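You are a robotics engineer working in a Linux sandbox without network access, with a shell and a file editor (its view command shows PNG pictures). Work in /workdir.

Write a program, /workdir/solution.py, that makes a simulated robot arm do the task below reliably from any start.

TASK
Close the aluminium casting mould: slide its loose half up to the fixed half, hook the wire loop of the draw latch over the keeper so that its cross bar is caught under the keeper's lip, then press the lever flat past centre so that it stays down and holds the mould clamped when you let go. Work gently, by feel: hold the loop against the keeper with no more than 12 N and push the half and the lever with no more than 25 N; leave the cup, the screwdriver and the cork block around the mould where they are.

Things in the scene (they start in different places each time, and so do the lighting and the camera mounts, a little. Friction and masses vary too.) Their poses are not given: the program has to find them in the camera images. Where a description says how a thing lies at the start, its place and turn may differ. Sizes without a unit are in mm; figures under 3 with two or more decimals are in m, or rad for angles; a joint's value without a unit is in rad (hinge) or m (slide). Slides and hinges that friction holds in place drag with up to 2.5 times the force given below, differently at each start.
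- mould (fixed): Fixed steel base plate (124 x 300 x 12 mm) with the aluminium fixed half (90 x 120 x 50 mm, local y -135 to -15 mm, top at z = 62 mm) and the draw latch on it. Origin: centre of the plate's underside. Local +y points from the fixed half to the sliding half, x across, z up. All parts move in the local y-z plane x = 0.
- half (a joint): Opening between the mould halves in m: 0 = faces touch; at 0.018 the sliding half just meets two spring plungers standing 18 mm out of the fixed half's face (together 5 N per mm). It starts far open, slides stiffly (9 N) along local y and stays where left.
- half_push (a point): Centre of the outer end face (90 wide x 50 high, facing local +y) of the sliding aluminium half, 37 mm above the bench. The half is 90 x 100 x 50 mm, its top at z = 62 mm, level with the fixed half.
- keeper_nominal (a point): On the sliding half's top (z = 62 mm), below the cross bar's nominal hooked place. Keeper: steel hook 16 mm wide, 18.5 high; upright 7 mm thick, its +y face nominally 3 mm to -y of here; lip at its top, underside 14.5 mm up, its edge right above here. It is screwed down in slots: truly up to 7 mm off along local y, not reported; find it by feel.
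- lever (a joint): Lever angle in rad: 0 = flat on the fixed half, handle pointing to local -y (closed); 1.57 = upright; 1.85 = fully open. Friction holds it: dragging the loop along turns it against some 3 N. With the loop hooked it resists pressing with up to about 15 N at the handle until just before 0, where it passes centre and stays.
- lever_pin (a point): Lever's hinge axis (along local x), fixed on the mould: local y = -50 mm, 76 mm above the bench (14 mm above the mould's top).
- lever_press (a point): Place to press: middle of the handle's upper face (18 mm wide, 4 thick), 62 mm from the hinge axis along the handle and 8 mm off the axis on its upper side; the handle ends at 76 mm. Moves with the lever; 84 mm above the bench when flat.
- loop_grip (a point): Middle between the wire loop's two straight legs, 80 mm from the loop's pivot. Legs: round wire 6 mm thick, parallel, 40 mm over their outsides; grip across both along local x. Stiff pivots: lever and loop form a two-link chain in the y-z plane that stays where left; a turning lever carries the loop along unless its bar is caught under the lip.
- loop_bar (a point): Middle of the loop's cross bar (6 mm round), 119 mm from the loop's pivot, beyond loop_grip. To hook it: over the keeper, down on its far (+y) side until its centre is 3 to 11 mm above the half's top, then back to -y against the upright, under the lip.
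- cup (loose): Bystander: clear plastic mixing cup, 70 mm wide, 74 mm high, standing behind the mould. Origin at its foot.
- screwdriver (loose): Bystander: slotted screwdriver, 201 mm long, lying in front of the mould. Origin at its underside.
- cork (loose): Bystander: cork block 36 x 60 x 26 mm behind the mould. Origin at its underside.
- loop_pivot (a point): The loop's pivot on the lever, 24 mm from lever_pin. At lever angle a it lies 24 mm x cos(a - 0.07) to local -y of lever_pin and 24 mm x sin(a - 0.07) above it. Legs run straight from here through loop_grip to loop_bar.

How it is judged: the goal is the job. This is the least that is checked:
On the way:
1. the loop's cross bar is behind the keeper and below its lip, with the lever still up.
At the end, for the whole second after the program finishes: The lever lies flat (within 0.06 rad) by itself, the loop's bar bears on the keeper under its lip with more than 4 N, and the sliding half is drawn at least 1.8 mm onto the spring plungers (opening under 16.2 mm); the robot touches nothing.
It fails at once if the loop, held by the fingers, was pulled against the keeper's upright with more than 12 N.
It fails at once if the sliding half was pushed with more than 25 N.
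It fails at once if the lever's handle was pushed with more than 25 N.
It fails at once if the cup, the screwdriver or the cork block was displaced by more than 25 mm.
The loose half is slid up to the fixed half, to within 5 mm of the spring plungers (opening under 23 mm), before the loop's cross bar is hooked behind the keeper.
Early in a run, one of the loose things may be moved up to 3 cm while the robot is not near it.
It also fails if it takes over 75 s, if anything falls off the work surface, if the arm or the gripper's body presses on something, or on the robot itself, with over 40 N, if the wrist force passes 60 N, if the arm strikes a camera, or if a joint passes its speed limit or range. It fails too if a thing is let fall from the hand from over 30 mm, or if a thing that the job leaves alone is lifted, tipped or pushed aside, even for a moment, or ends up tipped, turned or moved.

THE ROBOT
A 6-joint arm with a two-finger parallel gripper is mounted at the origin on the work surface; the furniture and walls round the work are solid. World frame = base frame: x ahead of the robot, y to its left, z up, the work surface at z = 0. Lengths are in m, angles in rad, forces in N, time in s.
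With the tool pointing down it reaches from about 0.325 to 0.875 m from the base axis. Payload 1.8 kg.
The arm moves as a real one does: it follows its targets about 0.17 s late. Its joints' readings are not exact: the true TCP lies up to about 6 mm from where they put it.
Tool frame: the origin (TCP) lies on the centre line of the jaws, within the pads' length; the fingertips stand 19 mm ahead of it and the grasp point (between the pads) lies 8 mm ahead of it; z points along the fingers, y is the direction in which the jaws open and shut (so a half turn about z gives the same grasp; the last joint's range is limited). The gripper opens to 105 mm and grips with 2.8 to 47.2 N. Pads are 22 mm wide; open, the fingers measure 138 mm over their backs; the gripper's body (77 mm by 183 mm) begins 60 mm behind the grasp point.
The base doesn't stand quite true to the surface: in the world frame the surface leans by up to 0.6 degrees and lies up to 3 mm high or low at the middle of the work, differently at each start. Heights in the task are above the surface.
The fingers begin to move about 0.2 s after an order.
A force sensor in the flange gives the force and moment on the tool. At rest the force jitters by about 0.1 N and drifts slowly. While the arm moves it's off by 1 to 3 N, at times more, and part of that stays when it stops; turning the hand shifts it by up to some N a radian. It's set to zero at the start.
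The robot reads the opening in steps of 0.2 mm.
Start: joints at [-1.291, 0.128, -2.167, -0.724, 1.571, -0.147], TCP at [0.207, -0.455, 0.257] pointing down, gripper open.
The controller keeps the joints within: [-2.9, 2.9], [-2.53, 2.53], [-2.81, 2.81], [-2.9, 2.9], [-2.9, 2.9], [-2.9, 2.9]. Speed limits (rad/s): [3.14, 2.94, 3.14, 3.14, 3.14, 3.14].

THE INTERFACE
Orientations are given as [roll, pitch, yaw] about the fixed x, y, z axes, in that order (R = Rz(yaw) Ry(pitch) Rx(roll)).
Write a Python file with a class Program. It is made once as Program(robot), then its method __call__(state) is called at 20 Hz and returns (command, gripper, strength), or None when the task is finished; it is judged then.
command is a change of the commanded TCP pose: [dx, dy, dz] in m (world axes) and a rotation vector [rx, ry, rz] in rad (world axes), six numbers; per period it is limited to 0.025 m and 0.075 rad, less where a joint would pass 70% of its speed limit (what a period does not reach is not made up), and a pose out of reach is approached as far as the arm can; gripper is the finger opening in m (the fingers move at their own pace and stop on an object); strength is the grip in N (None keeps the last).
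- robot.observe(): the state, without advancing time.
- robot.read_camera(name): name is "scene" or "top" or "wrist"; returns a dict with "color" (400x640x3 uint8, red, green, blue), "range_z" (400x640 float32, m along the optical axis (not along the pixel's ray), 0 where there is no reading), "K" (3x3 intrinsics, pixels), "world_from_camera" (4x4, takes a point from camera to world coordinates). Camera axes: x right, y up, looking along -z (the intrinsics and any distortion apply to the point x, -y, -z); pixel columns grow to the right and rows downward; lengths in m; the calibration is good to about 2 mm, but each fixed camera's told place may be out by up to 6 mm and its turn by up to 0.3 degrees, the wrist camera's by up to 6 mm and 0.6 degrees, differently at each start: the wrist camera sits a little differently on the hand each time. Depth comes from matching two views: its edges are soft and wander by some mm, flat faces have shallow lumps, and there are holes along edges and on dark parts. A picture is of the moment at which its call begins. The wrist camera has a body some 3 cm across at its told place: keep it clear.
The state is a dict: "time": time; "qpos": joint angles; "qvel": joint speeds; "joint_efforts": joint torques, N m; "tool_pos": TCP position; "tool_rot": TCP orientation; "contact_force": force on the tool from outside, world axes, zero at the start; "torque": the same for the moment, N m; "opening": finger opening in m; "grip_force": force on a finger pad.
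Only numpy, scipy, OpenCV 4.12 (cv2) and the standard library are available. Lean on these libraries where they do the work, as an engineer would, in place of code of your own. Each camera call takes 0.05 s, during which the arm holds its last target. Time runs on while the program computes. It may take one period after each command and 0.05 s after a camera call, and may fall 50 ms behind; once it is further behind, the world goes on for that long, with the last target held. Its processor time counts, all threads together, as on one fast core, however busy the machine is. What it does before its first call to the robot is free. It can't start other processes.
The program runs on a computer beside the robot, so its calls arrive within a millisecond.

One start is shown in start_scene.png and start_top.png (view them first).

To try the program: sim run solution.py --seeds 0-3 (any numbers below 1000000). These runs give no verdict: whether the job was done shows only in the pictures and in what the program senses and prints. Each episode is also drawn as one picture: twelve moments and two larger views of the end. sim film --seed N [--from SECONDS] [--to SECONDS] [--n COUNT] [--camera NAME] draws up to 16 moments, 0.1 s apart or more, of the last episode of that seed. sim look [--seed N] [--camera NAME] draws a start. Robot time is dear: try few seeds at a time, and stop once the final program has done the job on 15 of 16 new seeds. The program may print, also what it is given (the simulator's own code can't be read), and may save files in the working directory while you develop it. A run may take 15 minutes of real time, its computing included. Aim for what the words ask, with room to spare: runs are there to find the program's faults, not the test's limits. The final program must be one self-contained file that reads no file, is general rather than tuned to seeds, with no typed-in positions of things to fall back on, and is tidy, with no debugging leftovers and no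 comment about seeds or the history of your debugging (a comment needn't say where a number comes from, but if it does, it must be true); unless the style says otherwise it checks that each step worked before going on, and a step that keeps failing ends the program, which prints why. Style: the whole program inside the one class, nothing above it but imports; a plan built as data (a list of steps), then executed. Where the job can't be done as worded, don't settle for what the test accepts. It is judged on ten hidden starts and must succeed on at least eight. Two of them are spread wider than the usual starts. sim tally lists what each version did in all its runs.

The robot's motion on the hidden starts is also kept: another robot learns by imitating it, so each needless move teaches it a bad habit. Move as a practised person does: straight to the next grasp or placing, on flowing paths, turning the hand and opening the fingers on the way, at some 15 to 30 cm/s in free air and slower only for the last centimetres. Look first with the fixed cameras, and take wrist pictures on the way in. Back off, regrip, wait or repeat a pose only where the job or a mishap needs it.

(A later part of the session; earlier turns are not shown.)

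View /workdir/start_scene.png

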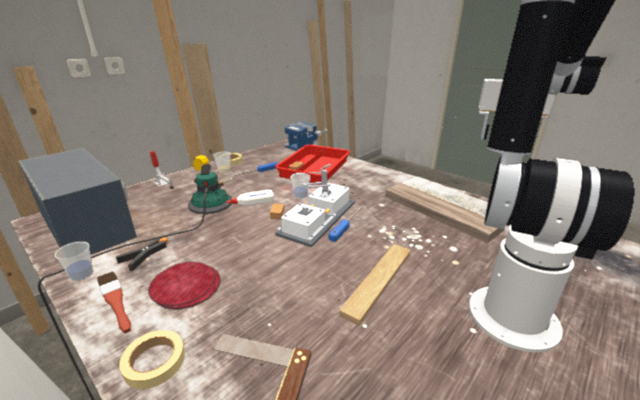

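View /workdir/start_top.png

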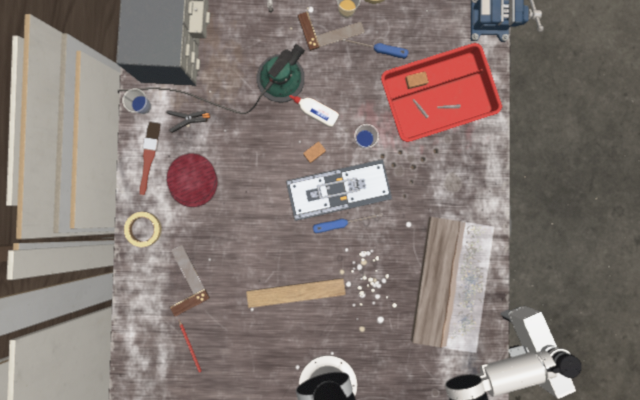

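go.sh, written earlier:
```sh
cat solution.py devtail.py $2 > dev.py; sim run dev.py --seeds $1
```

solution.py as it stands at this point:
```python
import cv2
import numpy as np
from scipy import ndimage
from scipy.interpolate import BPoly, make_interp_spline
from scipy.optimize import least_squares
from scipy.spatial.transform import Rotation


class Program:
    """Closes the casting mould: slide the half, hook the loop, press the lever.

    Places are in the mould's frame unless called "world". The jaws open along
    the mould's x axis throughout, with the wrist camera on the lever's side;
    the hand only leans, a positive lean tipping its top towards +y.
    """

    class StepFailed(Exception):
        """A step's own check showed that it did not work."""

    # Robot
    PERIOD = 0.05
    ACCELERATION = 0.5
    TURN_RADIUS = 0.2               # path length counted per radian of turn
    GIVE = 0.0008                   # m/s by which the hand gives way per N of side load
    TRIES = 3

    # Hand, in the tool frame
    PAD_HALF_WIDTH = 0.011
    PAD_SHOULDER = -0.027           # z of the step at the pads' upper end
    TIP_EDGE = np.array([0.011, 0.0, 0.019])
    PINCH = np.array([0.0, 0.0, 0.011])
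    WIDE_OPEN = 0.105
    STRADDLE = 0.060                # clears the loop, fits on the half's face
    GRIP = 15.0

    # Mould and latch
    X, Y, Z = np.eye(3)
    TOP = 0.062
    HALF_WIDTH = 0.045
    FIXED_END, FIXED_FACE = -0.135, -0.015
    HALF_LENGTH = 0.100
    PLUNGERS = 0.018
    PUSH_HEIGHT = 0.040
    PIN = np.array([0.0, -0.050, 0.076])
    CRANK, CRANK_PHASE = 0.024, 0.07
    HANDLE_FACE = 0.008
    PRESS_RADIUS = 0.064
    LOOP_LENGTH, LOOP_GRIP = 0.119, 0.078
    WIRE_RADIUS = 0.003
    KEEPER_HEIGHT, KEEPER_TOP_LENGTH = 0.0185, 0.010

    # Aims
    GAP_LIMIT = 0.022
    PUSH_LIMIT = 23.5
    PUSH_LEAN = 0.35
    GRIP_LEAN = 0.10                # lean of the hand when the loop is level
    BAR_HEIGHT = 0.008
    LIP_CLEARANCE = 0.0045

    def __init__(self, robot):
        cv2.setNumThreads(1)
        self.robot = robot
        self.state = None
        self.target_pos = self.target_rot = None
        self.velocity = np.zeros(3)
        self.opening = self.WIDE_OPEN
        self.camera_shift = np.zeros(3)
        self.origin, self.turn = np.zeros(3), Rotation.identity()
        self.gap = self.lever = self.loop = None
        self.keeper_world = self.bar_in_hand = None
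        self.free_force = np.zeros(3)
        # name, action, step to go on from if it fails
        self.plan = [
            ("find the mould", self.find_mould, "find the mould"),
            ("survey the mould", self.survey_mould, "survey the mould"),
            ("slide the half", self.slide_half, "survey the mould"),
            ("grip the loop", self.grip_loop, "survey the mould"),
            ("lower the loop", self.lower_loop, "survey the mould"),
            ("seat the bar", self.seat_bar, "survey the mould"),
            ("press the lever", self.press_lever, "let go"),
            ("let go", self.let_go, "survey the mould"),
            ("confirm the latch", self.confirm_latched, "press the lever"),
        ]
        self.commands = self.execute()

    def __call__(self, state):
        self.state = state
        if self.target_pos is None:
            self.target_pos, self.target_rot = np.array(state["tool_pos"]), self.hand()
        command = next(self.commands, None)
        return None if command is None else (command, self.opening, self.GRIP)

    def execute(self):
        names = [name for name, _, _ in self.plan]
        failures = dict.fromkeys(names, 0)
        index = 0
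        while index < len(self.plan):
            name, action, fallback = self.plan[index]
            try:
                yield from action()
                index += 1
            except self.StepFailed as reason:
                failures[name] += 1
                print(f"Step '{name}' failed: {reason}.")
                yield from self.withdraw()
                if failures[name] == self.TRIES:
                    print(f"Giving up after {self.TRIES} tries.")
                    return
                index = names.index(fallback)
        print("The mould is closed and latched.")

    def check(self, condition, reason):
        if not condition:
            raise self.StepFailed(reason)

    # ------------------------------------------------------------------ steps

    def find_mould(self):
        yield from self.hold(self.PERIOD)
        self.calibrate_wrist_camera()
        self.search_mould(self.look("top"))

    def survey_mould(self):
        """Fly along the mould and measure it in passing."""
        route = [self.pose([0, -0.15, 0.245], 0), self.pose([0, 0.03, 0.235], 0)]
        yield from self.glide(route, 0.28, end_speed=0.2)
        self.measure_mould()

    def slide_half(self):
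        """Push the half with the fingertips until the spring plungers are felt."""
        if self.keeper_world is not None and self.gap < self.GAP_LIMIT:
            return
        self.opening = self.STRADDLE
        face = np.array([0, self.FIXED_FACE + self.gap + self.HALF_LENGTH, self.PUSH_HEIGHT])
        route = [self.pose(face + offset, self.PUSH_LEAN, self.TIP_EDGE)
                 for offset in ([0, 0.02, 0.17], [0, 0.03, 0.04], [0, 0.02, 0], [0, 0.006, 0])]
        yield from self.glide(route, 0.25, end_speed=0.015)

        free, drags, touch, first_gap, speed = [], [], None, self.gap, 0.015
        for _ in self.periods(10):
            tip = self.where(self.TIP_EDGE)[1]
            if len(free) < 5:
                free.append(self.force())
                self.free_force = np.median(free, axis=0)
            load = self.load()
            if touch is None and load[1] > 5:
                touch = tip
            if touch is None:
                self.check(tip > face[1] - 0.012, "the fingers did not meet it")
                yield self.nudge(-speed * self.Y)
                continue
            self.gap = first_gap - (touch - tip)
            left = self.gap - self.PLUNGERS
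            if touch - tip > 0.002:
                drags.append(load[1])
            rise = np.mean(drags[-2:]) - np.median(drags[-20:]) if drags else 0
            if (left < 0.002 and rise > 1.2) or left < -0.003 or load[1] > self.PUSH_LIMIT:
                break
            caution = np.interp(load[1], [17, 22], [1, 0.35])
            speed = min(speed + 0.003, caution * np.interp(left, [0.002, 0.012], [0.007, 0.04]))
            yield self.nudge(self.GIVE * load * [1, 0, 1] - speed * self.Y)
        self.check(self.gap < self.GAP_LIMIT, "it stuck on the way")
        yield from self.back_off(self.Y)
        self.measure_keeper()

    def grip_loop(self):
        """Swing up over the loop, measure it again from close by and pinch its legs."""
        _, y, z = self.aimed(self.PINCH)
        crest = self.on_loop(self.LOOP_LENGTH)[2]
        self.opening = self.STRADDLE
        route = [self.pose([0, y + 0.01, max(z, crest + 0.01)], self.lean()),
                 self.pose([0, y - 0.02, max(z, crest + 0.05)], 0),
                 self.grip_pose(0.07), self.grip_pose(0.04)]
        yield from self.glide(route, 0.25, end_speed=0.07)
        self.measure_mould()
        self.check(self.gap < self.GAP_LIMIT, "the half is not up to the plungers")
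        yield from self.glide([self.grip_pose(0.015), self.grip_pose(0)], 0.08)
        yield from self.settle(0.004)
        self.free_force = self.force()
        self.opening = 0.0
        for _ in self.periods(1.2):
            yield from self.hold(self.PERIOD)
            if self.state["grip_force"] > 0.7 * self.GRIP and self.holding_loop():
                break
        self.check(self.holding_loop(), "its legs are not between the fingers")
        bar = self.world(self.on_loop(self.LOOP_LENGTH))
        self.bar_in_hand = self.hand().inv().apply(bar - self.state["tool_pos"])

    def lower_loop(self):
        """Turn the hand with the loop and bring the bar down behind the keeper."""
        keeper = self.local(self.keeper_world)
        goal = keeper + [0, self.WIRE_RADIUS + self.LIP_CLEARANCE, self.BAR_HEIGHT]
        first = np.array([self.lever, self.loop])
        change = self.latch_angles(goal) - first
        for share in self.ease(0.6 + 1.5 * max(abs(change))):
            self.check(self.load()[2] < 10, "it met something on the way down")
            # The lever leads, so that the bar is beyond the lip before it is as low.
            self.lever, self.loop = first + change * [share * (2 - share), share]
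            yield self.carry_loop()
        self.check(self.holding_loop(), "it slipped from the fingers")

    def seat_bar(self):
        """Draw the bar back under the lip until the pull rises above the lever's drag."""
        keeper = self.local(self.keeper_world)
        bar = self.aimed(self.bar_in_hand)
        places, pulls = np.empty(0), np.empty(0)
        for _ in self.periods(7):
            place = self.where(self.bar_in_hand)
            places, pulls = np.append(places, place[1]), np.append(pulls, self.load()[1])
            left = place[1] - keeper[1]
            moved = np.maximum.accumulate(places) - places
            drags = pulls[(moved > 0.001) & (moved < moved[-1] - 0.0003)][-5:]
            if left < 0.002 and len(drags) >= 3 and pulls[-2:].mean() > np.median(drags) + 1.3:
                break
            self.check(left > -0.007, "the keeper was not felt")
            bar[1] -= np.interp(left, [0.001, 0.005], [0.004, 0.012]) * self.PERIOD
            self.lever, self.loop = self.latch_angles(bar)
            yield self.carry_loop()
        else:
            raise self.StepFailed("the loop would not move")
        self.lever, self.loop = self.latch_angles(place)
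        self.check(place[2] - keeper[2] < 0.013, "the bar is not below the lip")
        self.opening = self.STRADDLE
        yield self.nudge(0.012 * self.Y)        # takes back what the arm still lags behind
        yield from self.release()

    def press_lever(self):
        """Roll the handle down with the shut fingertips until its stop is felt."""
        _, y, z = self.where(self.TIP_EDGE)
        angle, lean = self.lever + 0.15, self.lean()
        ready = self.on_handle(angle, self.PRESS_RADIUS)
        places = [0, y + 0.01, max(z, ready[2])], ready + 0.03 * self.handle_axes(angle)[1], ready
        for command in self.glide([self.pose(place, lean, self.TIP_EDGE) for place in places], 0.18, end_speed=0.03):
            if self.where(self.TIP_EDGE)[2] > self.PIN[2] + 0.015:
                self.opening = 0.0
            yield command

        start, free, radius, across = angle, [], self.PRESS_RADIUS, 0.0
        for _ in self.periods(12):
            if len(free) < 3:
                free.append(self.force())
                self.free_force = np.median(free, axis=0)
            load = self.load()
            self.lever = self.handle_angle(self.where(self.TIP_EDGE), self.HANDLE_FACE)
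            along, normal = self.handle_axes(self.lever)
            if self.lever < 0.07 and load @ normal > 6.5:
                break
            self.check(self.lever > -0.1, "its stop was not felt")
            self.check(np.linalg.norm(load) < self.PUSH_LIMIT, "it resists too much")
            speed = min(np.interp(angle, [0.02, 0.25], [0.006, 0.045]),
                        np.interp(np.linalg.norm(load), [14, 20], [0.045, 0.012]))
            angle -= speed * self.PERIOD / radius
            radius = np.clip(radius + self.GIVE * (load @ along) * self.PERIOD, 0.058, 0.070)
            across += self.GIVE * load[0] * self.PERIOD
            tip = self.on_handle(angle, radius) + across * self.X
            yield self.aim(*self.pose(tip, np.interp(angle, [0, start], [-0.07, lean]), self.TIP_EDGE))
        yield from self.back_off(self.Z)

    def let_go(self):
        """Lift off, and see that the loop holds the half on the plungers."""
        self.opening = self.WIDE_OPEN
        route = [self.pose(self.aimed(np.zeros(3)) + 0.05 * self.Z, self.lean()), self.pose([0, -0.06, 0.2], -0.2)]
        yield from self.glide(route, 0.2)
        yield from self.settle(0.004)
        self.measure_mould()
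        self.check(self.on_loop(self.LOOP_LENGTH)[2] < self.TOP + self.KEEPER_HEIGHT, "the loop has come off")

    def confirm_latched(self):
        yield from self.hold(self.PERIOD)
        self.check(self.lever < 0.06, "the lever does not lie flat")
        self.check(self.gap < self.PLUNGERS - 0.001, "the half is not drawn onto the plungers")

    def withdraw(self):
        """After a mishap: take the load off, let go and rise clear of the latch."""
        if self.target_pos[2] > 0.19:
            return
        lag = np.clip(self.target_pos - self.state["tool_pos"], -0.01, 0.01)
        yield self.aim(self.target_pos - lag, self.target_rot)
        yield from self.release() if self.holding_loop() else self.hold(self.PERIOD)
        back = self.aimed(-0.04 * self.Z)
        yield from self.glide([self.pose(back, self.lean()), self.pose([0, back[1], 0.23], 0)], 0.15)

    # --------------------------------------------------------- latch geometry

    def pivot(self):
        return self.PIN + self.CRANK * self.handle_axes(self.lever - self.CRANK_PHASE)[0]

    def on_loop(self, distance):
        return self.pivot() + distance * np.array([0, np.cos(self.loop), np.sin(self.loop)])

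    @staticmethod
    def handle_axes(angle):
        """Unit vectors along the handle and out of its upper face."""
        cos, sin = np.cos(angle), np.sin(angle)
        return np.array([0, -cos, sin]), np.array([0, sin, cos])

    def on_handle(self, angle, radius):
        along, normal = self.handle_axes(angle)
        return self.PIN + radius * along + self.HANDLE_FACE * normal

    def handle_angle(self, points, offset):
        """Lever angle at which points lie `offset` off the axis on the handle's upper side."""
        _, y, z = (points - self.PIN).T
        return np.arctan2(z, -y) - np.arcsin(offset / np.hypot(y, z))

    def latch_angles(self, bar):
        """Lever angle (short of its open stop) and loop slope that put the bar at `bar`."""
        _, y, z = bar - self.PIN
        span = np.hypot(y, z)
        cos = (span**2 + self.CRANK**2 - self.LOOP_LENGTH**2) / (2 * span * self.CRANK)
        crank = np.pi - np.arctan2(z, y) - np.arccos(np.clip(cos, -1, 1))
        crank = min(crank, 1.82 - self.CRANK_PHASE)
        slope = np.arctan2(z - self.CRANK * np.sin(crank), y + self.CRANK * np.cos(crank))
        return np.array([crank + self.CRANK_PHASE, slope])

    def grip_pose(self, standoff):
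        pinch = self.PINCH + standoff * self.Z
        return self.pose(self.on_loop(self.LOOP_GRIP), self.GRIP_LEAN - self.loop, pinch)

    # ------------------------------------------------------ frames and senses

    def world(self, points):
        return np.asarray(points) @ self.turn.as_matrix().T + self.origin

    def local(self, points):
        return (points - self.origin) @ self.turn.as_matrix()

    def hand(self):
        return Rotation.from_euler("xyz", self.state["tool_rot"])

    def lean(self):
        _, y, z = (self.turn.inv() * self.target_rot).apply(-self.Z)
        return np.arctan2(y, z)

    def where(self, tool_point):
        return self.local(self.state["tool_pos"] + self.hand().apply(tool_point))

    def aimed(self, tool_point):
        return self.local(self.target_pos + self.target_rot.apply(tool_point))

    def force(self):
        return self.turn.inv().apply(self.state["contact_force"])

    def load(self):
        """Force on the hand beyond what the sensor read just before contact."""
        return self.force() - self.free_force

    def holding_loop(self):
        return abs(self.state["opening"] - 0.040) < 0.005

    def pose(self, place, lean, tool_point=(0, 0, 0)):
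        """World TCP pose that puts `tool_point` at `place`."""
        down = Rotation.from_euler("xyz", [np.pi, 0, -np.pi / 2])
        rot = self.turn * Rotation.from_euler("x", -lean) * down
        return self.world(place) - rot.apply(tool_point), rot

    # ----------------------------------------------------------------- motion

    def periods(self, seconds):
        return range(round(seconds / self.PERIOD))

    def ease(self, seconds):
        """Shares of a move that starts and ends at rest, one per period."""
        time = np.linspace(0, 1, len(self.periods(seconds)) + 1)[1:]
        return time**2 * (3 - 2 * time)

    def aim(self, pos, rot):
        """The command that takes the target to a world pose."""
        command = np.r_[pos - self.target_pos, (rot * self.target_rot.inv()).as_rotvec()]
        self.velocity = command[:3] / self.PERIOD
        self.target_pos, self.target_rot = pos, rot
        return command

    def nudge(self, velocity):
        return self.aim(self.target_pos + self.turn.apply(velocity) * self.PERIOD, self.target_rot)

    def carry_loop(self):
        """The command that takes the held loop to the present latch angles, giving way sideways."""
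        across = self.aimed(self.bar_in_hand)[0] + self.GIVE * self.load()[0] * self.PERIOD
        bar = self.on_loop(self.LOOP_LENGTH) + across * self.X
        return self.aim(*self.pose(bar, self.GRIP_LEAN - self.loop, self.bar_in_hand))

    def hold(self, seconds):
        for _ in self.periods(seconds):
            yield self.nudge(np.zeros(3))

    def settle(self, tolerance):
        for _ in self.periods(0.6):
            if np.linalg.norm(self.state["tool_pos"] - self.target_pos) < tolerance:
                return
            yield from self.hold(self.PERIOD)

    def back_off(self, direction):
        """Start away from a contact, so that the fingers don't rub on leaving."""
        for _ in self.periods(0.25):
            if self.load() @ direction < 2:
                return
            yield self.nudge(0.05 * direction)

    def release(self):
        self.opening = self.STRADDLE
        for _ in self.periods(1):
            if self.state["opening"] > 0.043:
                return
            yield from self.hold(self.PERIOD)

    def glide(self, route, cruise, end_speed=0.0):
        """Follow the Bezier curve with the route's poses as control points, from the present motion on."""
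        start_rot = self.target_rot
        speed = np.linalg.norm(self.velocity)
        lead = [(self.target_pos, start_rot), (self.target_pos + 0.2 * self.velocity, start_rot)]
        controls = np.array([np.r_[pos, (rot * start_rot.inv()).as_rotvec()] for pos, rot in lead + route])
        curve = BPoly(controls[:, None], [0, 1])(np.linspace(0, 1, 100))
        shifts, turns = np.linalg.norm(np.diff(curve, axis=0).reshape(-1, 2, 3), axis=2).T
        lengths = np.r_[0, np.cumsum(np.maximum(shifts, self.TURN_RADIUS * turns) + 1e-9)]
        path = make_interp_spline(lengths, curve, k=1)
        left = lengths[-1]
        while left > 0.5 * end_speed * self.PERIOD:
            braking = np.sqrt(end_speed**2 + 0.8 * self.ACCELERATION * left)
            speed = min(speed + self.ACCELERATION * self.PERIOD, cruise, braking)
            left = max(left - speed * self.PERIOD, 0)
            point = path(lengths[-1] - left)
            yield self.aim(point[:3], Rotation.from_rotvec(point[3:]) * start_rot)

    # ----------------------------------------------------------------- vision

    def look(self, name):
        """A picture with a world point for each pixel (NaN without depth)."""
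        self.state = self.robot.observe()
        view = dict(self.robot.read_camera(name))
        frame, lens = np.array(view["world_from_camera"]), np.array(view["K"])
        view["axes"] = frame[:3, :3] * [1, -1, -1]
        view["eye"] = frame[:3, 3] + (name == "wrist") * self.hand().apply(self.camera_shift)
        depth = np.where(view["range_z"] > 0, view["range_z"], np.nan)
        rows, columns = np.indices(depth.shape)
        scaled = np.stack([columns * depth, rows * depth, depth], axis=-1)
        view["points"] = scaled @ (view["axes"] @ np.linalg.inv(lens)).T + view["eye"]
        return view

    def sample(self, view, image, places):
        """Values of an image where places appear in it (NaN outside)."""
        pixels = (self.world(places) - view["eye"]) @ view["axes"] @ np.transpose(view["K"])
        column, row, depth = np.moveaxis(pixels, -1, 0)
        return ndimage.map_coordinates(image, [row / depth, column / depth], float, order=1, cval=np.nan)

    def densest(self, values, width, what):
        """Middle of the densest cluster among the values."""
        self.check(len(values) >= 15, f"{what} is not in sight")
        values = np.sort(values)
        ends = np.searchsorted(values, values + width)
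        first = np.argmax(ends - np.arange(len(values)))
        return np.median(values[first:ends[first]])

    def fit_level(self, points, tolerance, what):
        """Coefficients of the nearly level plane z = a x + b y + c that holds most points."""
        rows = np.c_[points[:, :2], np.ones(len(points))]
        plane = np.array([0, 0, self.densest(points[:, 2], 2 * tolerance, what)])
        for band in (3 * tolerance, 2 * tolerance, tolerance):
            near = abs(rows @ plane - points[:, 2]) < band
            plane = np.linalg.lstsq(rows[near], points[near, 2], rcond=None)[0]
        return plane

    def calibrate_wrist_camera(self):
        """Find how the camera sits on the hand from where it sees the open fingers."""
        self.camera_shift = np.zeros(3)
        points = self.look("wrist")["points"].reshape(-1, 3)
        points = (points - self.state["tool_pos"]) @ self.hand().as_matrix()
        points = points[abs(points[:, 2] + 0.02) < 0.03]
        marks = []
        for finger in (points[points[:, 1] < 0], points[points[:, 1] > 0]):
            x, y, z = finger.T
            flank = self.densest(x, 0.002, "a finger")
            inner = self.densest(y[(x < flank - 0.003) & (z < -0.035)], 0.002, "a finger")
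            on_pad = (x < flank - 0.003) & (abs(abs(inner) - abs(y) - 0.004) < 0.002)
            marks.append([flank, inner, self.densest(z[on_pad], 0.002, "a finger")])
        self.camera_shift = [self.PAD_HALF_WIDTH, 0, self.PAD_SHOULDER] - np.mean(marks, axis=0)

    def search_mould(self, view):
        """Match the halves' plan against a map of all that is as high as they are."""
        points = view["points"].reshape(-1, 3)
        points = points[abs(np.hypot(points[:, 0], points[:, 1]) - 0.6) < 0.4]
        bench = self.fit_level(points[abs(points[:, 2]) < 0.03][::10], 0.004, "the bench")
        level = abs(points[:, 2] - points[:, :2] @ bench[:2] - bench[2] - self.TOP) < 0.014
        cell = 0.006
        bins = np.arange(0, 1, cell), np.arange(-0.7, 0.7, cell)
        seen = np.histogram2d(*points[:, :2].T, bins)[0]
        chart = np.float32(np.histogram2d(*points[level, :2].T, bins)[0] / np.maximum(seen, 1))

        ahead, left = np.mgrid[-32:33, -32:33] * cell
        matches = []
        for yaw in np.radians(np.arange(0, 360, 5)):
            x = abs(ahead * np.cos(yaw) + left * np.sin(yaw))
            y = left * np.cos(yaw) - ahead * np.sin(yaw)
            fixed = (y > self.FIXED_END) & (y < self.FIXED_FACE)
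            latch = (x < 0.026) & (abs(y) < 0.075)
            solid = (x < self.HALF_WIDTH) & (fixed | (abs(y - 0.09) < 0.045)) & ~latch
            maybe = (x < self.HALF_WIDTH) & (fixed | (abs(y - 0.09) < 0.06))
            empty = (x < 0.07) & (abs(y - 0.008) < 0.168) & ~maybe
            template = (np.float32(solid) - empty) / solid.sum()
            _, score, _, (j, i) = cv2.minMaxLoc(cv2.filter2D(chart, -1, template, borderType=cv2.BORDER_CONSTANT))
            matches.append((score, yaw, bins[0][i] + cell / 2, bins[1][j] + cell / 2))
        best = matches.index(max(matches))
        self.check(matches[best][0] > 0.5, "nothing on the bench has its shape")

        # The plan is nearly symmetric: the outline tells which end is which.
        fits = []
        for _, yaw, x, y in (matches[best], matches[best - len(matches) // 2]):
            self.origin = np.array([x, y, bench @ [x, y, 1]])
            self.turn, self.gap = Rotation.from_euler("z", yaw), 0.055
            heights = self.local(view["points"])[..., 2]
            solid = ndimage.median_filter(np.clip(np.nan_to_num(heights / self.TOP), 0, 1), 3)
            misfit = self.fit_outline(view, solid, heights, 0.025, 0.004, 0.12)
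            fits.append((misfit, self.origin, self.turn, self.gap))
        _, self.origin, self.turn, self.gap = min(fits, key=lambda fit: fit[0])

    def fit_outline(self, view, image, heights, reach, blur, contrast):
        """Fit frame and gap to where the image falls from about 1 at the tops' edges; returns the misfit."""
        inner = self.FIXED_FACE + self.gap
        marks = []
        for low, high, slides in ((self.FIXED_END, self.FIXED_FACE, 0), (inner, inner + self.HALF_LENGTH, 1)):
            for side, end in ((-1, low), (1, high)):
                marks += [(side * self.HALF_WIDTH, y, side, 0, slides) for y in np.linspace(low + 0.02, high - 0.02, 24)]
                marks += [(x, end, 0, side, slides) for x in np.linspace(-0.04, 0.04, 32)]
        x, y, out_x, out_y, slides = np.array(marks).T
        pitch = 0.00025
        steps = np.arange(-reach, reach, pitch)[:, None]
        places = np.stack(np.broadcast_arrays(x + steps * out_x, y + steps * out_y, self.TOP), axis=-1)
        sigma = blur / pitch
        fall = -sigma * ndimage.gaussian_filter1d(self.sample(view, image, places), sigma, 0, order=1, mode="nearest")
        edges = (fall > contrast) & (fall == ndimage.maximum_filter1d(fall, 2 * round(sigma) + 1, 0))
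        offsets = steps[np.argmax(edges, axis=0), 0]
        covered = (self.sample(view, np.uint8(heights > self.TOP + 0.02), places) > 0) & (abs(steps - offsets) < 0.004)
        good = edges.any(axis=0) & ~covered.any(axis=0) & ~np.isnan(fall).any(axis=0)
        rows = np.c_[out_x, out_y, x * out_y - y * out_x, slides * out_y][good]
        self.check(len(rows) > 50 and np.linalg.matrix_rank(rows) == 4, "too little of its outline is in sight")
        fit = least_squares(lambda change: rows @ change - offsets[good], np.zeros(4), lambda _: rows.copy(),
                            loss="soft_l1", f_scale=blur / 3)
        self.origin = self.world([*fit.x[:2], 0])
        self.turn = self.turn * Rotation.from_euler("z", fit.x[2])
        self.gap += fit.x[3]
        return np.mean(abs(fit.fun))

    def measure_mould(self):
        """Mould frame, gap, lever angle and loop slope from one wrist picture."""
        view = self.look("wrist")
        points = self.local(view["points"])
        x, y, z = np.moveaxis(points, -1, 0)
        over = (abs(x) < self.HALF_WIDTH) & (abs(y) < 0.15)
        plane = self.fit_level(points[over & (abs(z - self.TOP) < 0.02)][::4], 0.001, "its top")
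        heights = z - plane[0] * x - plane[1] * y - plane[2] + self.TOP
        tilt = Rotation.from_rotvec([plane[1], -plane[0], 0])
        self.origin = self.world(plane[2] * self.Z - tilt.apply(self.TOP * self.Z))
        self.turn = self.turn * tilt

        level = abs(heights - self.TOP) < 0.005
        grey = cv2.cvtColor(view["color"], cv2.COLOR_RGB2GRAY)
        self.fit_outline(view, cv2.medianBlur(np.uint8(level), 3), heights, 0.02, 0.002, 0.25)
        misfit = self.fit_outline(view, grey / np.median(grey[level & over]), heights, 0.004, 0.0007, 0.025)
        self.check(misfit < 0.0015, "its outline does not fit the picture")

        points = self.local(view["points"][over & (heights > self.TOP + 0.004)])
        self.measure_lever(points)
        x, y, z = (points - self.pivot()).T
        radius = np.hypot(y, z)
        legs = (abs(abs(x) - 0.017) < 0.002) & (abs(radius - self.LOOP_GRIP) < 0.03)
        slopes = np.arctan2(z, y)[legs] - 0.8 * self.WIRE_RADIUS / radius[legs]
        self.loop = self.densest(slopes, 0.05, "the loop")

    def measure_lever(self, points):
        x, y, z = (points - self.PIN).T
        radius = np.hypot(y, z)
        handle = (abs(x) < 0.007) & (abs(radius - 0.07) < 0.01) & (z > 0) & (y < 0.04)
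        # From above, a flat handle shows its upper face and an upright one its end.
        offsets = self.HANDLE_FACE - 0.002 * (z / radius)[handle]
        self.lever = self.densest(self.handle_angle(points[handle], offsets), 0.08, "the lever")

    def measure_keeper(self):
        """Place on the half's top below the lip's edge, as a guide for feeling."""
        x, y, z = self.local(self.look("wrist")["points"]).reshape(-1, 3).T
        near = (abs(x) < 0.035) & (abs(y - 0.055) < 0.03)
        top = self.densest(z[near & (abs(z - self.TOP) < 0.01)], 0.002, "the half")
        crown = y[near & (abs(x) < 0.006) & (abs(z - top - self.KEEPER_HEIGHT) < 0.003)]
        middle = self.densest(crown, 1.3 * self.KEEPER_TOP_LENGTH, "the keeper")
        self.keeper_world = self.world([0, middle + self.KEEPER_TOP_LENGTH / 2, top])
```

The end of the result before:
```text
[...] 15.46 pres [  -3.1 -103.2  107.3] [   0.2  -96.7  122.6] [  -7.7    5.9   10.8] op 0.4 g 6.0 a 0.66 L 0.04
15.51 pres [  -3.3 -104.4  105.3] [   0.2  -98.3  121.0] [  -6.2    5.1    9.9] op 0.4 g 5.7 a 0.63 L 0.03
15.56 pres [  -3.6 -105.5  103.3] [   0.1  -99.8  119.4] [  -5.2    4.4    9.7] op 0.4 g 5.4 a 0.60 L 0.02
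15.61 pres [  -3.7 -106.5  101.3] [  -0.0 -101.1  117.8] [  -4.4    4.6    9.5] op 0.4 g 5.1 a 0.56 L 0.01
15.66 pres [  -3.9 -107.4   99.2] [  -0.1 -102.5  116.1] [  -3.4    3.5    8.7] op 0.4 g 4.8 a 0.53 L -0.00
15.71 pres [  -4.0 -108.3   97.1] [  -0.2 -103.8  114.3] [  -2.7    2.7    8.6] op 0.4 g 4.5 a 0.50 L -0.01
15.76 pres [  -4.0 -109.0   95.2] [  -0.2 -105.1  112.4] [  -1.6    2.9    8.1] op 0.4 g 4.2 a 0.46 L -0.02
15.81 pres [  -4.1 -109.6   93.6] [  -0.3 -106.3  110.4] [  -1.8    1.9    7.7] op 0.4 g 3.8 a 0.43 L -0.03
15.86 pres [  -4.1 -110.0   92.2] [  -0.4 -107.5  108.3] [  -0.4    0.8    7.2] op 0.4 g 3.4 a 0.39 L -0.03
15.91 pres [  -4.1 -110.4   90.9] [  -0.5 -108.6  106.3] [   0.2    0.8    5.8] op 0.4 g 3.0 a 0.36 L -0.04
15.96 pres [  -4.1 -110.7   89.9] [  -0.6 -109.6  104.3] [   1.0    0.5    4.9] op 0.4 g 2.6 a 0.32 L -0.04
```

```bash
cd /workdir; cat > lj.py <<'E'
import pickle,sys,numpy as np
np.set_printoptions(linewidth=200,formatter={'float':'{:6.1f}'.format})
D=pickle.load(open(f'data/r_{sys.argv[1]}.pkl','rb'));a,b,k=float(sys.argv[2]),float(sys.argv[3]),int(sys.argv[4])
L=[l for l in D['log'] if a<=l['st']['time']<=b][::k];q0=L[0]['st']['qpos'];print(np.degrees(q0))
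for l in L:
    st=l['st'];print('%5.2f %s %.1f %.1f L%.3f'%(st['time'],l['step'][:4],l['aim'][1]*1e3,l['at'][1]*1e3,l['lean']),(st['qpos']-q0)*1e3,st['joint_efforts'],l['load'])
E
python3 lj.py 6547 11.4 15.5 3; python3 lj.py 72600 10.6 12.2 1; python3 lj.py 4684 11.4 12.8 1;  python3 lj.py 4684 9.6 11.4 3
```

```text
[   6.2   31.4 -130.4  -65.3   74.8  113.2]
[   3.0   41.6 -114.0  -66.2   74.0   89.7]
10.61 lowe 64.1 65.5 L0.350 [   0.0    0.0    0.0    0.0    0.0    0.0] [  11.8  -10.7   11.8   -3.9   -0.9    0.7] [   9.6   -0.8    0.5]
10.66 lowe 63.9 65.1 L0.355 [   5.5    6.3    2.3   -1.4  -17.6    5.8] [  11.5  -11.9   12.3   -4.1   -0.8    0.8] [   8.1   -0.6    0.8]
10.71 lowe 63.8 64.8 L0.357 [  10.2   11.8    4.5   -2.2  -32.5   10.8] [  11.3  -12.9   12.7   -4.4   -0.8    0.7] [   7.2   -0.5    1.3]
10.76 seat 63.2 64.5 L0.357 [  13.9   16.4    6.5   -2.5  -44.7   15.0] [  11.1  -14.0   13.1   -4.6   -0.7    0.7] [   5.8   -0.3    1.0]
10.81 seat 62.6 64.3 L0.356 [  16.8   20.0    8.1   -2.5  -53.7   18.1] [  10.7  -14.7   13.5   -4.7   -0.7    0.7] [   4.4   -0.2    1.8]
10.86 seat 62.0 64.1 L0.356 [  18.5   22.5    9.4   -2.5  -59.5   19.6] [  10.0  -14.6   14.4   -4.6   -0.8    0.7] [   3.7    0.0    1.6]
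10.91 seat 61.4 64.0 L0.355 [  19.3   24.2   10.7   -2.4  -62.2   20.4] [   9.6  -14.4   16.2   -4.3   -1.1    0.6] [  -0.1    1.2    1.7]
10.96 seat 60.8 63.9 L0.354 [  19.3   25.2   11.8   -2.3  -62.9   20.5] [   7.7  -14.2   17.9   -4.2   -1.5    0.5] [  -3.7    3.2    1.0]
11.01 seat 60.2 63.8 L0.353 [  19.3   25.9   12.5   -2.2  -63.3   20.5] [   4.6  -14.4   19.8   -4.2   -1.8    0.2] [  -6.3    4.5    0.4]
11.06 seat 59.6 63.8 L0.351 [  19.4   26.3   12.8   -2.2  -63.4   20.6] [   2.0  -14.6   19.8   -4.6   -1.9   -0.1] [  -7.3    4.3    0.8]
11.11 seat 59.0 63.8 L0.350 [  19.3   26.4   12.8   -2.2  -63.5   20.5] [  -0.8  -14.4   18.7   -5.2   -1.7   -0.6] [  -6.6    3.6    0.8]
11.16 seat 58.4 63.8 L0.348 [  19.3   26.5   12.9   -2.2  -63.5   20.5] [  -3.6  -14.6   17.2   -5.7   -1.4   -0.9] [  -6.5    3.7    0.6]
11.21 seat 57.8 63.8 L0.347 [  19.3   26.4   12.8   -2.2  -63.5   19.2] [  -6.5  -15.3   15.6   -6.5   -0.9   -0.9] [  -6.8    3.8    0.6]
11.26 seat 57.2 63.8 L0.345 [  19.3   26.4   12.8   -2.2  -63.6   17.4] [  -9.5  -15.8   13.8   -7.2   -0.5   -0.8] [  -6.3    2.7    0.3]
11.31 seat 56.6 63.8 L0.342 [  19.4   26.5   12.8   -2.2  -63.6   16.1] [ -12.7  -16.6   11.8   -7.9    0.1   -0.8] [  -6.8    2.9    0.2]
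11.36 seat 56.0 63.8 L0.340 [  19.3   26.5   12.7   -3.3  -63.3   14.9] [ -15.2  -17.4    9.9   -8.0    0.5   -1.0] [  -9.9    1.8    0.1]
11.41 seat 55.4 63.8 L0.337 [  18.5   26.5   12.6   -4.2  -60.8   13.2] [ -14.0  -18.1    7.9   -8.3    0.1   -1.0] [ -11.4    3.9    0.5]
11.46 seat 54.8 63.7 L0.335 [  17.3   26.5   12.6   -5.1  -58.0   11.5] [ -14.6  -19.2    5.6   -8.8   -0.0   -1.0] [ -13.4    4.5    0.0]
11.51 seat 54.2 63.3 L0.331 [  15.8   26.5   12.3   -6.4  -55.8    9.4] [ -14.8  -20.5    4.7   -8.9   -0.0   -0.9] [ -13.6    4.9    0.0]
11.56 seat 53.6 62.8 L0.328 [  14.2   26.5   10.9   -8.8  -53.4    7.0] [ -14.8  -22.0    4.8   -8.4   -0.0   -0.8] [ -11.2    4.8   -0.2]
11.61 seat 53.0 62.2 L0.324 [  12.4   26.5    9.4  -11.9  -50.8    5.0] [ -14.6  -23.8    4.0   -8.0   -0.1   -0.9] [  -9.4    4.9    0.1]
11.66 seat 52.4 61.6 L0.320 [  10.4   26.5    7.9  -14.9  -48.0    2.7] [ -14.6  -25.3    3.3   -7.7    0.1   -0.8] [  -7.4    4.7    0.3]
11.71 seat 51.9 61.0 L0.316 [   8.3   26.4    6.4  -17.9  -44.9    0.5] [ -14.7  -26.7    2.6   -7.3   -0.0   -0.7] [  -6.1    5.2    0.4]
11.76 seat 51.4 60.4 L0.312 [   6.1   26.5    5.0  -20.7  -41.5   -1.8] [ -14.6  -27.9    1.9   -7.0    0.0   -0.8] [  -4.8    4.5   -0.1]
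11.81 seat 50.9 59.8 L0.308 [   3.9   26.4    3.6  -23.4  -37.8   -4.3] [ -14.5  -28.9    1.5   -6.7    0.1   -0.7] [  -3.7    4.8   -0.4]
11.86 seat 50.5 59.2 L0.305 [   1.5   26.4    2.5  -25.8  -34.0   -6.6] [ -14.3  -29.8    1.0   -6.5    0.1   -0.8] [  -2.5    4.5   -0.2]
11.91 seat 50.2 58.5 L0.302 [  -1.1   26.4    1.3  -28.2  -29.6   -9.7] [ -16.3  -33.6    0.1   -6.3    0.0   -0.8] [  -0.8    4.7   -0.0]
11.96 seat 50.0 57.4 L0.300 [  -4.5   26.4   -0.2  -30.9  -25.2  -13.0] [ -16.0  -37.2   -0.6   -5.8   -0.0   -0.7] [   1.4    5.5   -0.2]
12.01 seat 49.8 55.9 L0.297 [  -8.4   26.4   -1.4  -33.4  -21.2  -16.1] [ -15.1  -40.9   -1.5   -5.3   -0.0   -0.6] [   3.4    4.9   -0.2]
12.06 seat 50.4 54.7 L0.297 [ -12.0   26.3   -2.3  -35.2  -16.4  -17.7] [ -14.2  -42.1   -1.8   -5.0   -0.8   -0.7] [   2.6    8.7    2.4]
12.11 seat 50.4 54.3 L0.297 [ -14.2   26.3   -2.8  -36.5  -12.0  -19.0] [ -16.4  -42.0   -1.7   -4.9   -1.1   -0.7] [   1.7   11.7    4.0]
12.16 seat 50.4 54.1 L0.297 [ -15.4   26.3   -3.0  -37.0   -9.7  -20.0] [ -17.1  -42.1   -1.8   -4.9   -0.9   -0.7] [   1.9   10.6    3.2]
[   4.8   40.1 -108.3  -52.2   73.3  109.5]
11.41 lowe 67.4 66.9 L0.361 [   0.0    0.0    0.0    0.0    0.0    0.0] [  11.5  -13.9   19.0   -0.6   -1.0    0.6] [  -0.4    1.4    1.0]
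11.46 lowe 67.4 66.6 L0.362 [   4.1    3.7    5.0    8.2  -13.1    5.7] [  11.3  -14.1   19.4   -0.7   -1.0    0.6] [  -0.5    1.1    1.4]
11.51 seat 66.8 66.6 L0.363 [   7.5    6.8    9.8   16.0  -23.2   10.3] [  10.8  -14.9   19.5   -1.1   -1.2    0.5] [  -2.0    1.3    1.1]
11.56 seat 66.2 66.5 L0.363 [  10.1    9.4   13.7   22.3  -30.8   13.7] [  10.3  -16.1   19.9   -1.5   -1.2    0.4] [  -4.1    0.6    1.4]
11.61 seat 65.6 66.5 L0.363 [  11.7   11.2   16.4   26.4  -35.8   15.9] [   9.9  -16.8   20.4   -1.7   -1.3    0.5] [  -5.1    0.9    1.5]
11.66 seat 65.0 66.4 L0.363 [  12.6   12.2   17.9   28.8  -38.6   17.0] [   9.7  -16.7   20.7   -1.9   -1.6    0.4] [  -5.8    2.3    1.3]
11.71 seat 64.4 66.3 L0.363 [  12.8   12.4   18.2   29.3  -39.7   17.3] [   9.2  -16.0   20.2   -1.7   -2.0    0.5] [  -5.3    3.8    0.7]
11.76 seat 63.8 66.3 L0.363 [  12.9   12.5   18.2   29.4  -40.0   17.4] [   8.0  -17.1   18.4   -2.1   -2.3    0.3] [  -6.2    5.0    0.4]
11.81 seat 63.2 66.2 L0.363 [  12.8   12.4   18.2   29.4  -40.2   17.4] [   6.5  -18.7   16.2   -2.5   -2.5    0.2] [  -6.0    6.0    0.7]
11.86 seat 62.6 66.2 L0.362 [  12.8   12.5   18.2   29.4  -40.7   17.4] [   4.8  -20.4   13.9   -3.1   -2.5    0.0] [  -6.5    5.9    0.5]
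11.91 seat 62.0 66.1 L0.362 [  12.8   12.4   18.2   29.4  -40.9   17.4] [   3.2  -22.0   11.2   -3.8   -2.6   -0.2] [  -6.9    5.8    0.3]
11.96 seat 61.4 66.1 L0.361 [  12.8   12.4   18.2   29.4  -40.9   17.4] [   1.4  -23.8    8.5   -4.6   -2.5   -0.5] [  -6.9    5.8    0.5]
12.01 seat 60.8 66.1 L0.360 [  12.9   12.5   18.2   29.4  -40.9   17.4] [  -0.6  -25.6    5.7   -5.5   -2.4   -0.8] [  -6.6    5.8    0.3]
12.06 seat 60.2 66.1 L0.359 [  12.8   12.5   18.2   29.4  -40.9   17.4] [  -2.5  -27.5    2.7   -6.5   -2.3   -1.1] [  -6.9    5.8    0.1]
12.11 seat 59.6 66.0 L0.358 [  12.8   12.4   17.5   29.3  -41.1   16.0] [  -4.6  -29.4    2.4   -7.3   -2.2   -1.0] [  -3.3    5.6    0.2]
12.16 seat 59.0 65.9 L0.357 [  12.8   12.4   16.1   26.7  -41.1   14.9] [  -6.8  -31.2    1.9   -6.5   -1.9   -1.0] [  -2.3    6.0    0.7]
12.21 seat 58.4 65.9 L0.355 [  12.8   12.4   14.3   23.3  -41.2   13.0] [ -11.8  -35.0    0.8   -6.2   -1.7   -0.9] [  -1.2    5.8    0.6]
12.26 seat 57.8 65.7 L0.353 [  12.7   12.4   11.7   18.5  -41.3   10.2] [ -15.7  -39.2    0.0   -5.4   -1.5   -0.8] [   2.4    6.4    0.5]
12.31 seat 57.2 64.9 L0.351 [  11.4   12.4    9.1   14.0  -41.3    8.1] [ -15.8  -43.6   -0.6   -5.1   -1.1   -0.8] [   3.4    6.3    0.6]
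12.36 seat 56.7 63.5 L0.350 [   9.3   12.4    6.5   10.7  -41.4    6.3] [ -13.2  -44.7   -0.5   -4.9   -0.6   -0.8] [   4.3    6.2    1.2]
12.41 seat 56.4 62.1 L0.348 [   7.1   12.3    4.6    8.4  -41.4    4.7] [ -12.8  -44.9   -0.4   -5.1   -0.1   -0.8] [   3.4    6.0    1.4]
12.46 seat 56.2 61.0 L0.348 [   5.2   12.3    3.1    6.3  -41.4    3.0] [ -12.8  -44.9   -0.3   -5.1    0.5   -0.8] [   2.8    5.8    0.9]
12.51 seat 56.0 60.3 L0.347 [   3.6   12.3    1.8    4.3  -39.7    1.3] [ -13.6  -46.7   -0.5   -5.0    0.3   -0.8] [   3.0    5.6    1.4]
12.56 seat 55.8 59.6 L0.346 [   1.9   12.3    0.4    2.3  -37.8   -0.5] [ -13.7  -48.4   -0.5   -5.0    0.2   -0.7] [   2.9    5.7    0.8]
12.61 seat 55.6 58.9 L0.345 [   0.0   11.6   -1.1    0.6  -35.6   -2.0] [ -13.4  -47.0   -0.4   -5.0    0.1   -0.8] [   3.6    8.2   -0.5]
12.66 seat 56.2 58.8 L0.345 [  -1.4   10.7   -2.2   -0.8  -32.4   -3.1] [ -14.4  -44.9   -0.2   -5.1   -0.6   -0.7] [   3.6   10.5   -2.5]
12.71 seat 56.2 58.7 L0.345 [  -2.1   10.2   -2.7   -1.6  -30.5   -4.0] [ -15.6  -45.3   -0.2   -5.1   -1.0   -0.7] [   4.3   11.8   -4.3]
12.76 seat 56.2 58.6 L0.345 [  -2.5   10.2   -3.0   -2.1  -30.0   -4.4] [ -15.6  -45.7    0.2   -5.2   -0.9   -0.7] [   2.5   11.3   -2.1]
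[ -12.8   32.9 -118.5  -61.6  119.4   91.2]
 9.61 lowe 42.8 42.6 L-0.507 [   0.0    0.0    0.0    0.0    0.0    0.0] [  11.4  -10.6    1.0   -6.1   -0.4    0.6] [  -6.9    1.5    2.1]
 9.76 lowe 44.9 42.9 L-0.482 [   0.8    0.0   -0.7   -0.1   -1.3   -0.5] [  11.6  -19.9    2.5   -5.2   -1.1    0.9] [  -2.1    1.7    1.6]
 9.91 lowe 48.9 43.7 L-0.431 [   7.3   -0.1   -0.2   -2.3  -19.2    7.3] [  13.7  -20.9    7.0   -4.1   -1.4    1.1] [   5.6    2.6    2.6]
10.06 lowe 54.0 46.1 L-0.360 [  23.8   -0.1    2.0   -8.2  -61.8   26.2] [  15.8   -7.5   12.3   -3.3   -1.0    1.0] [  11.3    1.5    0.5]
10.21 lowe 59.3 49.7 L-0.273 [  49.5    3.4   12.4   -8.0 -127.1   54.4] [  17.2   -5.3   15.4   -3.4   -0.5    0.9] [   7.5   -0.1   -0.6]
10.36 lowe 64.1 54.9 L-0.176 [  83.2   13.2   27.1   -7.8 -207.4   88.5] [  15.9   -8.2   19.0   -0.9   -0.6    0.6] [   0.1   -0.7   -1.4]
10.51 lowe 67.8 60.0 L-0.073 [ 121.6   25.2   45.6    1.2 -299.9  124.9] [  15.1   -8.1   19.8   -1.0   -0.8    0.7] [  -2.1   -0.8   -0.5]
10.66 lowe 70.1 64.1 L0.029 [ 161.3   39.5   67.1   18.3 -398.8  162.5] [  14.5   -7.8   20.0   -0.8   -0.8    0.7] [  -1.6   -0.4    0.7]
10.81 lowe 70.9 66.9 L0.126 [ 199.9   56.5   90.9   42.4 -498.5  199.8] [  13.8   -8.4   19.8   -0.7   -1.0    0.6] [  -0.8   -0.5    0.4]
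10.96 lowe 70.5 68.4 L0.213 [ 235.2   75.5  115.7   72.2 -593.7  235.8] [  13.2   -9.5   19.6   -0.7   -1.0    0.7] [  -0.3    0.4    1.3]
11.11 lowe 69.4 68.6 L0.285 [ 265.5   94.8  139.9  105.0 -679.5  269.0] [  12.6  -10.9   19.3   -0.7   -1.1    0.6] [  -0.7    0.5    0.9]
11.26 lowe 68.2 67.9 L0.335 [ 289.6  112.6  161.5  136.8 -751.4  297.9] [  12.1  -12.5   19.1   -0.6   -1.0    0.7] [  -0.5    1.1    1.5]
Traceback (most recent call last):
  File "/workdir/lj.py", line 6, in <module>
    st=l['st'];print('%5.2f %s %.1f %.1f L%.3f'%(st['time'],l['step'][:4],l['aim'][1]*1e3,l['at'][1]*1e3,l['lean']),(st['qpos']-q0)*1e3,st['joint_efforts'],l['load'])
                                                                                                                                                            ~^^^^^^^^
KeyError: 'load'
```

```bash
cd /workdir; python3 - <<'E'
s=open('solution.py').read()
def rep(a,b):
    global s
    assert s.count(a)==1,a
    s=s.replace(a,b)
rep('''            bar[1] -= np.interp(left, [0.001, 0.005], [0.004, 0.012]) * self.PERIOD
''','''            # The joints stick as they reverse and then surge, so the speed is fed back.
            wanted = np.interp(left, [0, 0.005], [0.0035, 0.008])
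            actual = (places[-2:][0] - places[-1]) / self.PERIOD
            bar[1] -= (wanted + 0.9 * (wanted - actual)) * self.PERIOD
''')
rep('''self.nudge(0.012 * self.Y)        # takes back what the arm still lags behind''','''self.nudge(0.05 * self.Y)         # brakes the arm, which lags its target''')
rep("[0.002, 0.012], [0.007, 0.04]","[0.003, 0.014], [0.006, 0.04]")
rep("(left < 0.002 and rise > 1.2)","(left < 0.0025 and rise > 1.2)")
open('solution.py','w').write(s)
E
cat > sm.py <<'E'
import pickle,sys,numpy as np
for t in sys.argv[1:]:
    L=pickle.load(open(f'data/r_{t}.pkl','rb'))['log']
    S=np.array([l['step'][:4] for l in L]);F=np.array([l['f'] for l in L]);A=np.array([l['at'] for l in L]);Ld=np.array([l['load'] for l in L]);G=np.array([l['st']['grip_force'] for l in L])
    i=np.where(S=='seat')[0];free=F[i[-1]+1:i[-1]+5].mean(0);P=F[i]-free
    v=-np.diff(A[i,1])*20e3
    j=np.where((S=='slid')&(G>2))[0];k=np.where((S=='pres')&(G>.5))[0];m=np.where(S=='lowe')[0]
    print(t,'push drag %.1f max %.1f |%.1f|'%(np.median(Ld[j,1]),Ld[j,1].max(),np.linalg.norm(Ld[j],axis=1).max()),'| side %.1f'%abs(Ld[np.r_[m,i],0]).max(),
     '| seat %.1fs travel %.1f drag %.1f peak %.1f end %.1f vmax %.0f vend %.0f'%(len(i)/20,(A[i[4],1]-A[i[-1],1])*1e3,np.median(P[-20:-8,1]),P[-10:,1].max(),P[-1,1],v.max(),v[-9:-5].max()),'| press %.1f stop %.1f'%(np.linalg.norm(Ld[k],axis=1).max(),np.linalg.norm(Ld[k[-6:]],axis=1).max()),'| T %.1f'%L[-1]['st']['time'])
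E
sh go.sh 3-6 > o.txt; cat o.txt; python3 sm.py $(grep -o 'tag [0-9]*' o.txt | cut -c5-)
```

```text
seed 3: ran (19.01 s, 0.16 s of it while the program computed)
  peaks (forces smoothed over 0.04 s; joint_speed as a share of its limit): {'wrist_N': 15.96, 'joint_speed': 0.26}
  printed:
    tag 72600 shift [0.44 0.04 2.46]
     0.10 find  gap 45.6 lev 0.000 loop 0.000 [603.02  17.76   0.86] [0.  0.  3.5]
     2.96 surve gap 45.4 lev 1.576 loop 0.397 [602.14  24.45  -6.03] [ 0.6  -0.57  3.3 ]
     6.76 slide gap 17.3 lev 1.576 loop 0.397  Fmax [ 3.92 14.35  8.79] |F| 16.2
     9.26 grip  gap 18.1 lev 1.580 loop 0.394 [601.76  23.22  -5.9 ] [ 0.63 -0.54  3.25]
    10.86 lower gap 18.1 lev 1.617 loop -0.257 keeper [ 0.38 57.04 61.79] bar-keeper [-1.65  8.2   9.84] Fmax [12.98  1.63  1.41] |F| 13.0
    12.46 seat  gap 18.1 lev 1.204 loop -0.244 keeper [ 0.38 57.04 61.79] bar-keeper [-1.4  -3.85  7.35] Fmax [14.29 10.66  2.21] |F| 15.0
    16.51 press gap 18.1 lev 0.006 loop -0.244  Fmax [ 4.24  8.47 11.57] |F| 11.9
    17.61 let g gap 7.0 lev 0.003 loop -0.059 [601.68  24.15  -5.43] [ 0.68 -0.56  3.34]
    17.71 confi gap 7.0 lev 0.003 loop -0.059 
    The mould is closed and latched.
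seed 4: ran (20.21 s, 0.16 s of it while the program computed)
  peaks (forces smoothed over 0.04 s; joint_speed as a share of its limit): {'wrist_N': 15.65, 'joint_speed': 0.3}
  printed:
    tag 4684 shift [-0.8   0.36 -4.52]
     0.10 find  gap 57.4 lev 0.000 loop 0.000 [590.04  42.25   0.99] [  0.     0.   -14.56]
     2.96 surve gap 59.2 lev 1.440 loop 0.617 [593.33  38.02  -0.73] [  0.19   0.41 -13.94]
     7.11 slide gap 17.2 lev 1.440 loop 0.617  Fmax [ 2.96 15.12  5.18] |F| 15.2
     9.76 grip  gap 17.5 lev 1.427 loop 0.610 [593.27  36.91  -0.57] [  0.26   0.29 -13.86]
    11.66 lower gap 17.5 lev 1.761 loop -0.261 keeper [ 0.   60.36 61.14] bar-keeper [-0.68  6.69 10.05] Fmax [12.14  2.39  3.13] |F| 12.5
    13.31 seat  gap 17.5 lev 1.375 loop -0.249 keeper [ 0.   60.36 61.14] bar-keeper [-0.86 -1.53  8.8 ] Fmax [7.37 7.89 2.76] |F| 9.1
    17.71 press gap 17.5 lev -0.001 loop -0.249  Fmax [ 8.16 14.81 10.7 ] |F| 14.8
    18.81 let g gap 3.7 lev 0.002 loop -0.029 [592.52  37.75  -0.17] [  0.27   0.35 -13.62]
    18.91 confi gap 3.7 lev 0.002 loop -0.029 
    The mould is closed and latched.
seed 5: ran (19.52 s, 0.12 s of it while the program computed)
  peaks (forces smoothed over 0.04 s; joint_speed as a share of its limit): {'wrist_N': 14.73, 'joint_speed': 0.3}
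  printed:
    tag 57268 shift [-3.74 -1.03 -1.61]
     0.10 find  gap 46.9 lev 0.000 loop 0.000 [528.3  168.42   1.89] [ 0.    0.   -7.73]
     3.17 surve gap 47.0 lev 1.566 loop 0.349 [523.85 168.31  -2.09] [ 0.68  0.54 -7.5 ]
     7.03 slide gap 16.5 lev 1.566 loop 0.349  Fmax [ 4.28 14.37  3.76] |F| 14.5
     9.53 grip  gap 17.1 lev 1.578 loop 0.353 [523.12 167.61  -2.32] [ 0.67  0.54 -7.27]
    11.03 lower gap 17.1 lev 1.536 loop -0.262 keeper [ 0.85 54.92 61.05] bar-keeper [-0.97  7.66 10.7 ] Fmax [10.24  6.11  1.78] |F| 10.6
    12.88 seat  gap 17.1 lev 1.102 loop -0.238 keeper [ 0.85 54.92 61.05] bar-keeper [-0.98 -1.61  7.51] Fmax [7.26 9.03 3.11] |F| 9.8
    17.02 press gap 17.1 lev -0.013 loop -0.238  Fmax [ 5.25  3.32 10.73] |F| 11.9
    18.12 let g gap 8.5 lev -0.001 loop -0.046 [523.43 167.99  -1.94] [ 0.71  0.43 -7.19]
    18.23 confi gap 8.5 lev -0.001 loop -0.046 
    The mould is closed and latched.
seed 6: ran (18.22 s, 0.12 s of it while the program computed)
  peaks (forces smoothed over 0.04 s; joint_speed as a share of its limit): {'wrist_N': 15.68, 'joint_speed': 0.3}
  printed:
    tag 37448 shift [ 0.79 -1.43  4.59]
     0.10 find  gap 40.5 lev 0.000 loop 0.000 [465.02 -60.45   2.1 ] [ 0.    0.   -3.84]
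     2.38 surve gap 40.1 lev 1.610 loop 0.376 [463.22 -57.25   0.42] [ 0.59  0.46 -3.94]
     6.12 slide gap 16.6 lev 1.610 loop 0.376  Fmax [ 1.98 15.44  2.76] |F| 15.7
     8.68 grip  gap 17.5 lev 1.625 loop 0.375 [462.91 -58.44   0.29] [ 0.6   0.44 -3.89]
    10.22 lower gap 17.5 lev 1.325 loop -0.250 keeper [ 0.3  50.37 61.42] bar-keeper [-2.27  8.9  11.32] Fmax [11.52  3.74  1.91] |F| 11.6
    12.12 seat  gap 17.5 lev 0.810 loop -0.184 keeper [ 0.3  50.37 61.42] bar-keeper [-1.55 -1.32  9.07] Fmax [15.99  7.03  2.65] |F| 16.3
    15.68 press gap 17.5 lev -0.001 loop -0.184  Fmax [ 3.77  4.93 11.99] |F| 12.5
    16.82 let g gap 12.2 lev 0.002 loop -0.041 [462.77 -57.74   0.87] [ 0.67  0.41 -3.73]
    16.93 confi gap 12.2 lev 0.002 loop -0.041 
    The mould is closed and latched.
seed 3 drawn, picture: /workdir/pics/film_19_3.png
seed 4 drawn, picture: /workdir/pics/film_19_4.png
seed 5 drawn, picture: /workdir/pics/film_19_5.png
seed 6 drawn, picture: /workdir/pics/film_19_6.png
4 run
72600 push drag 12.0 max 14.4 |16.2| | side 14.3 | seat 1.6s travel 9.5 drag 3.6 peak 9.9 end 9.9 vmax 30 vend 30 | press 11.9 stop 11.9 | T 17.7
4684 push drag 12.4 max 15.1 |15.2| | side 12.1 | seat 1.6s travel 7.8 drag 3.1 peak 6.0 end 6.0 vmax 34 vend 12 | press 15.3 stop 10.6 | T 18.9
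57268 push drag 11.9 max 14.4 |14.5| | side 10.2 | seat 1.9s travel 8.1 drag 3.1 peak 5.7 end 2.5 vmax 33 vend 6 | press 11.9 stop 11.9 | T 18.2
37448 push drag 12.6 max 15.4 |15.7| | side 16.0 | seat 1.9s travel 9.2 drag 3.2 peak 7.9 end 6.3 vmax 27 vend 9 | press 12.5 stop 12.5 | T 16.9
```

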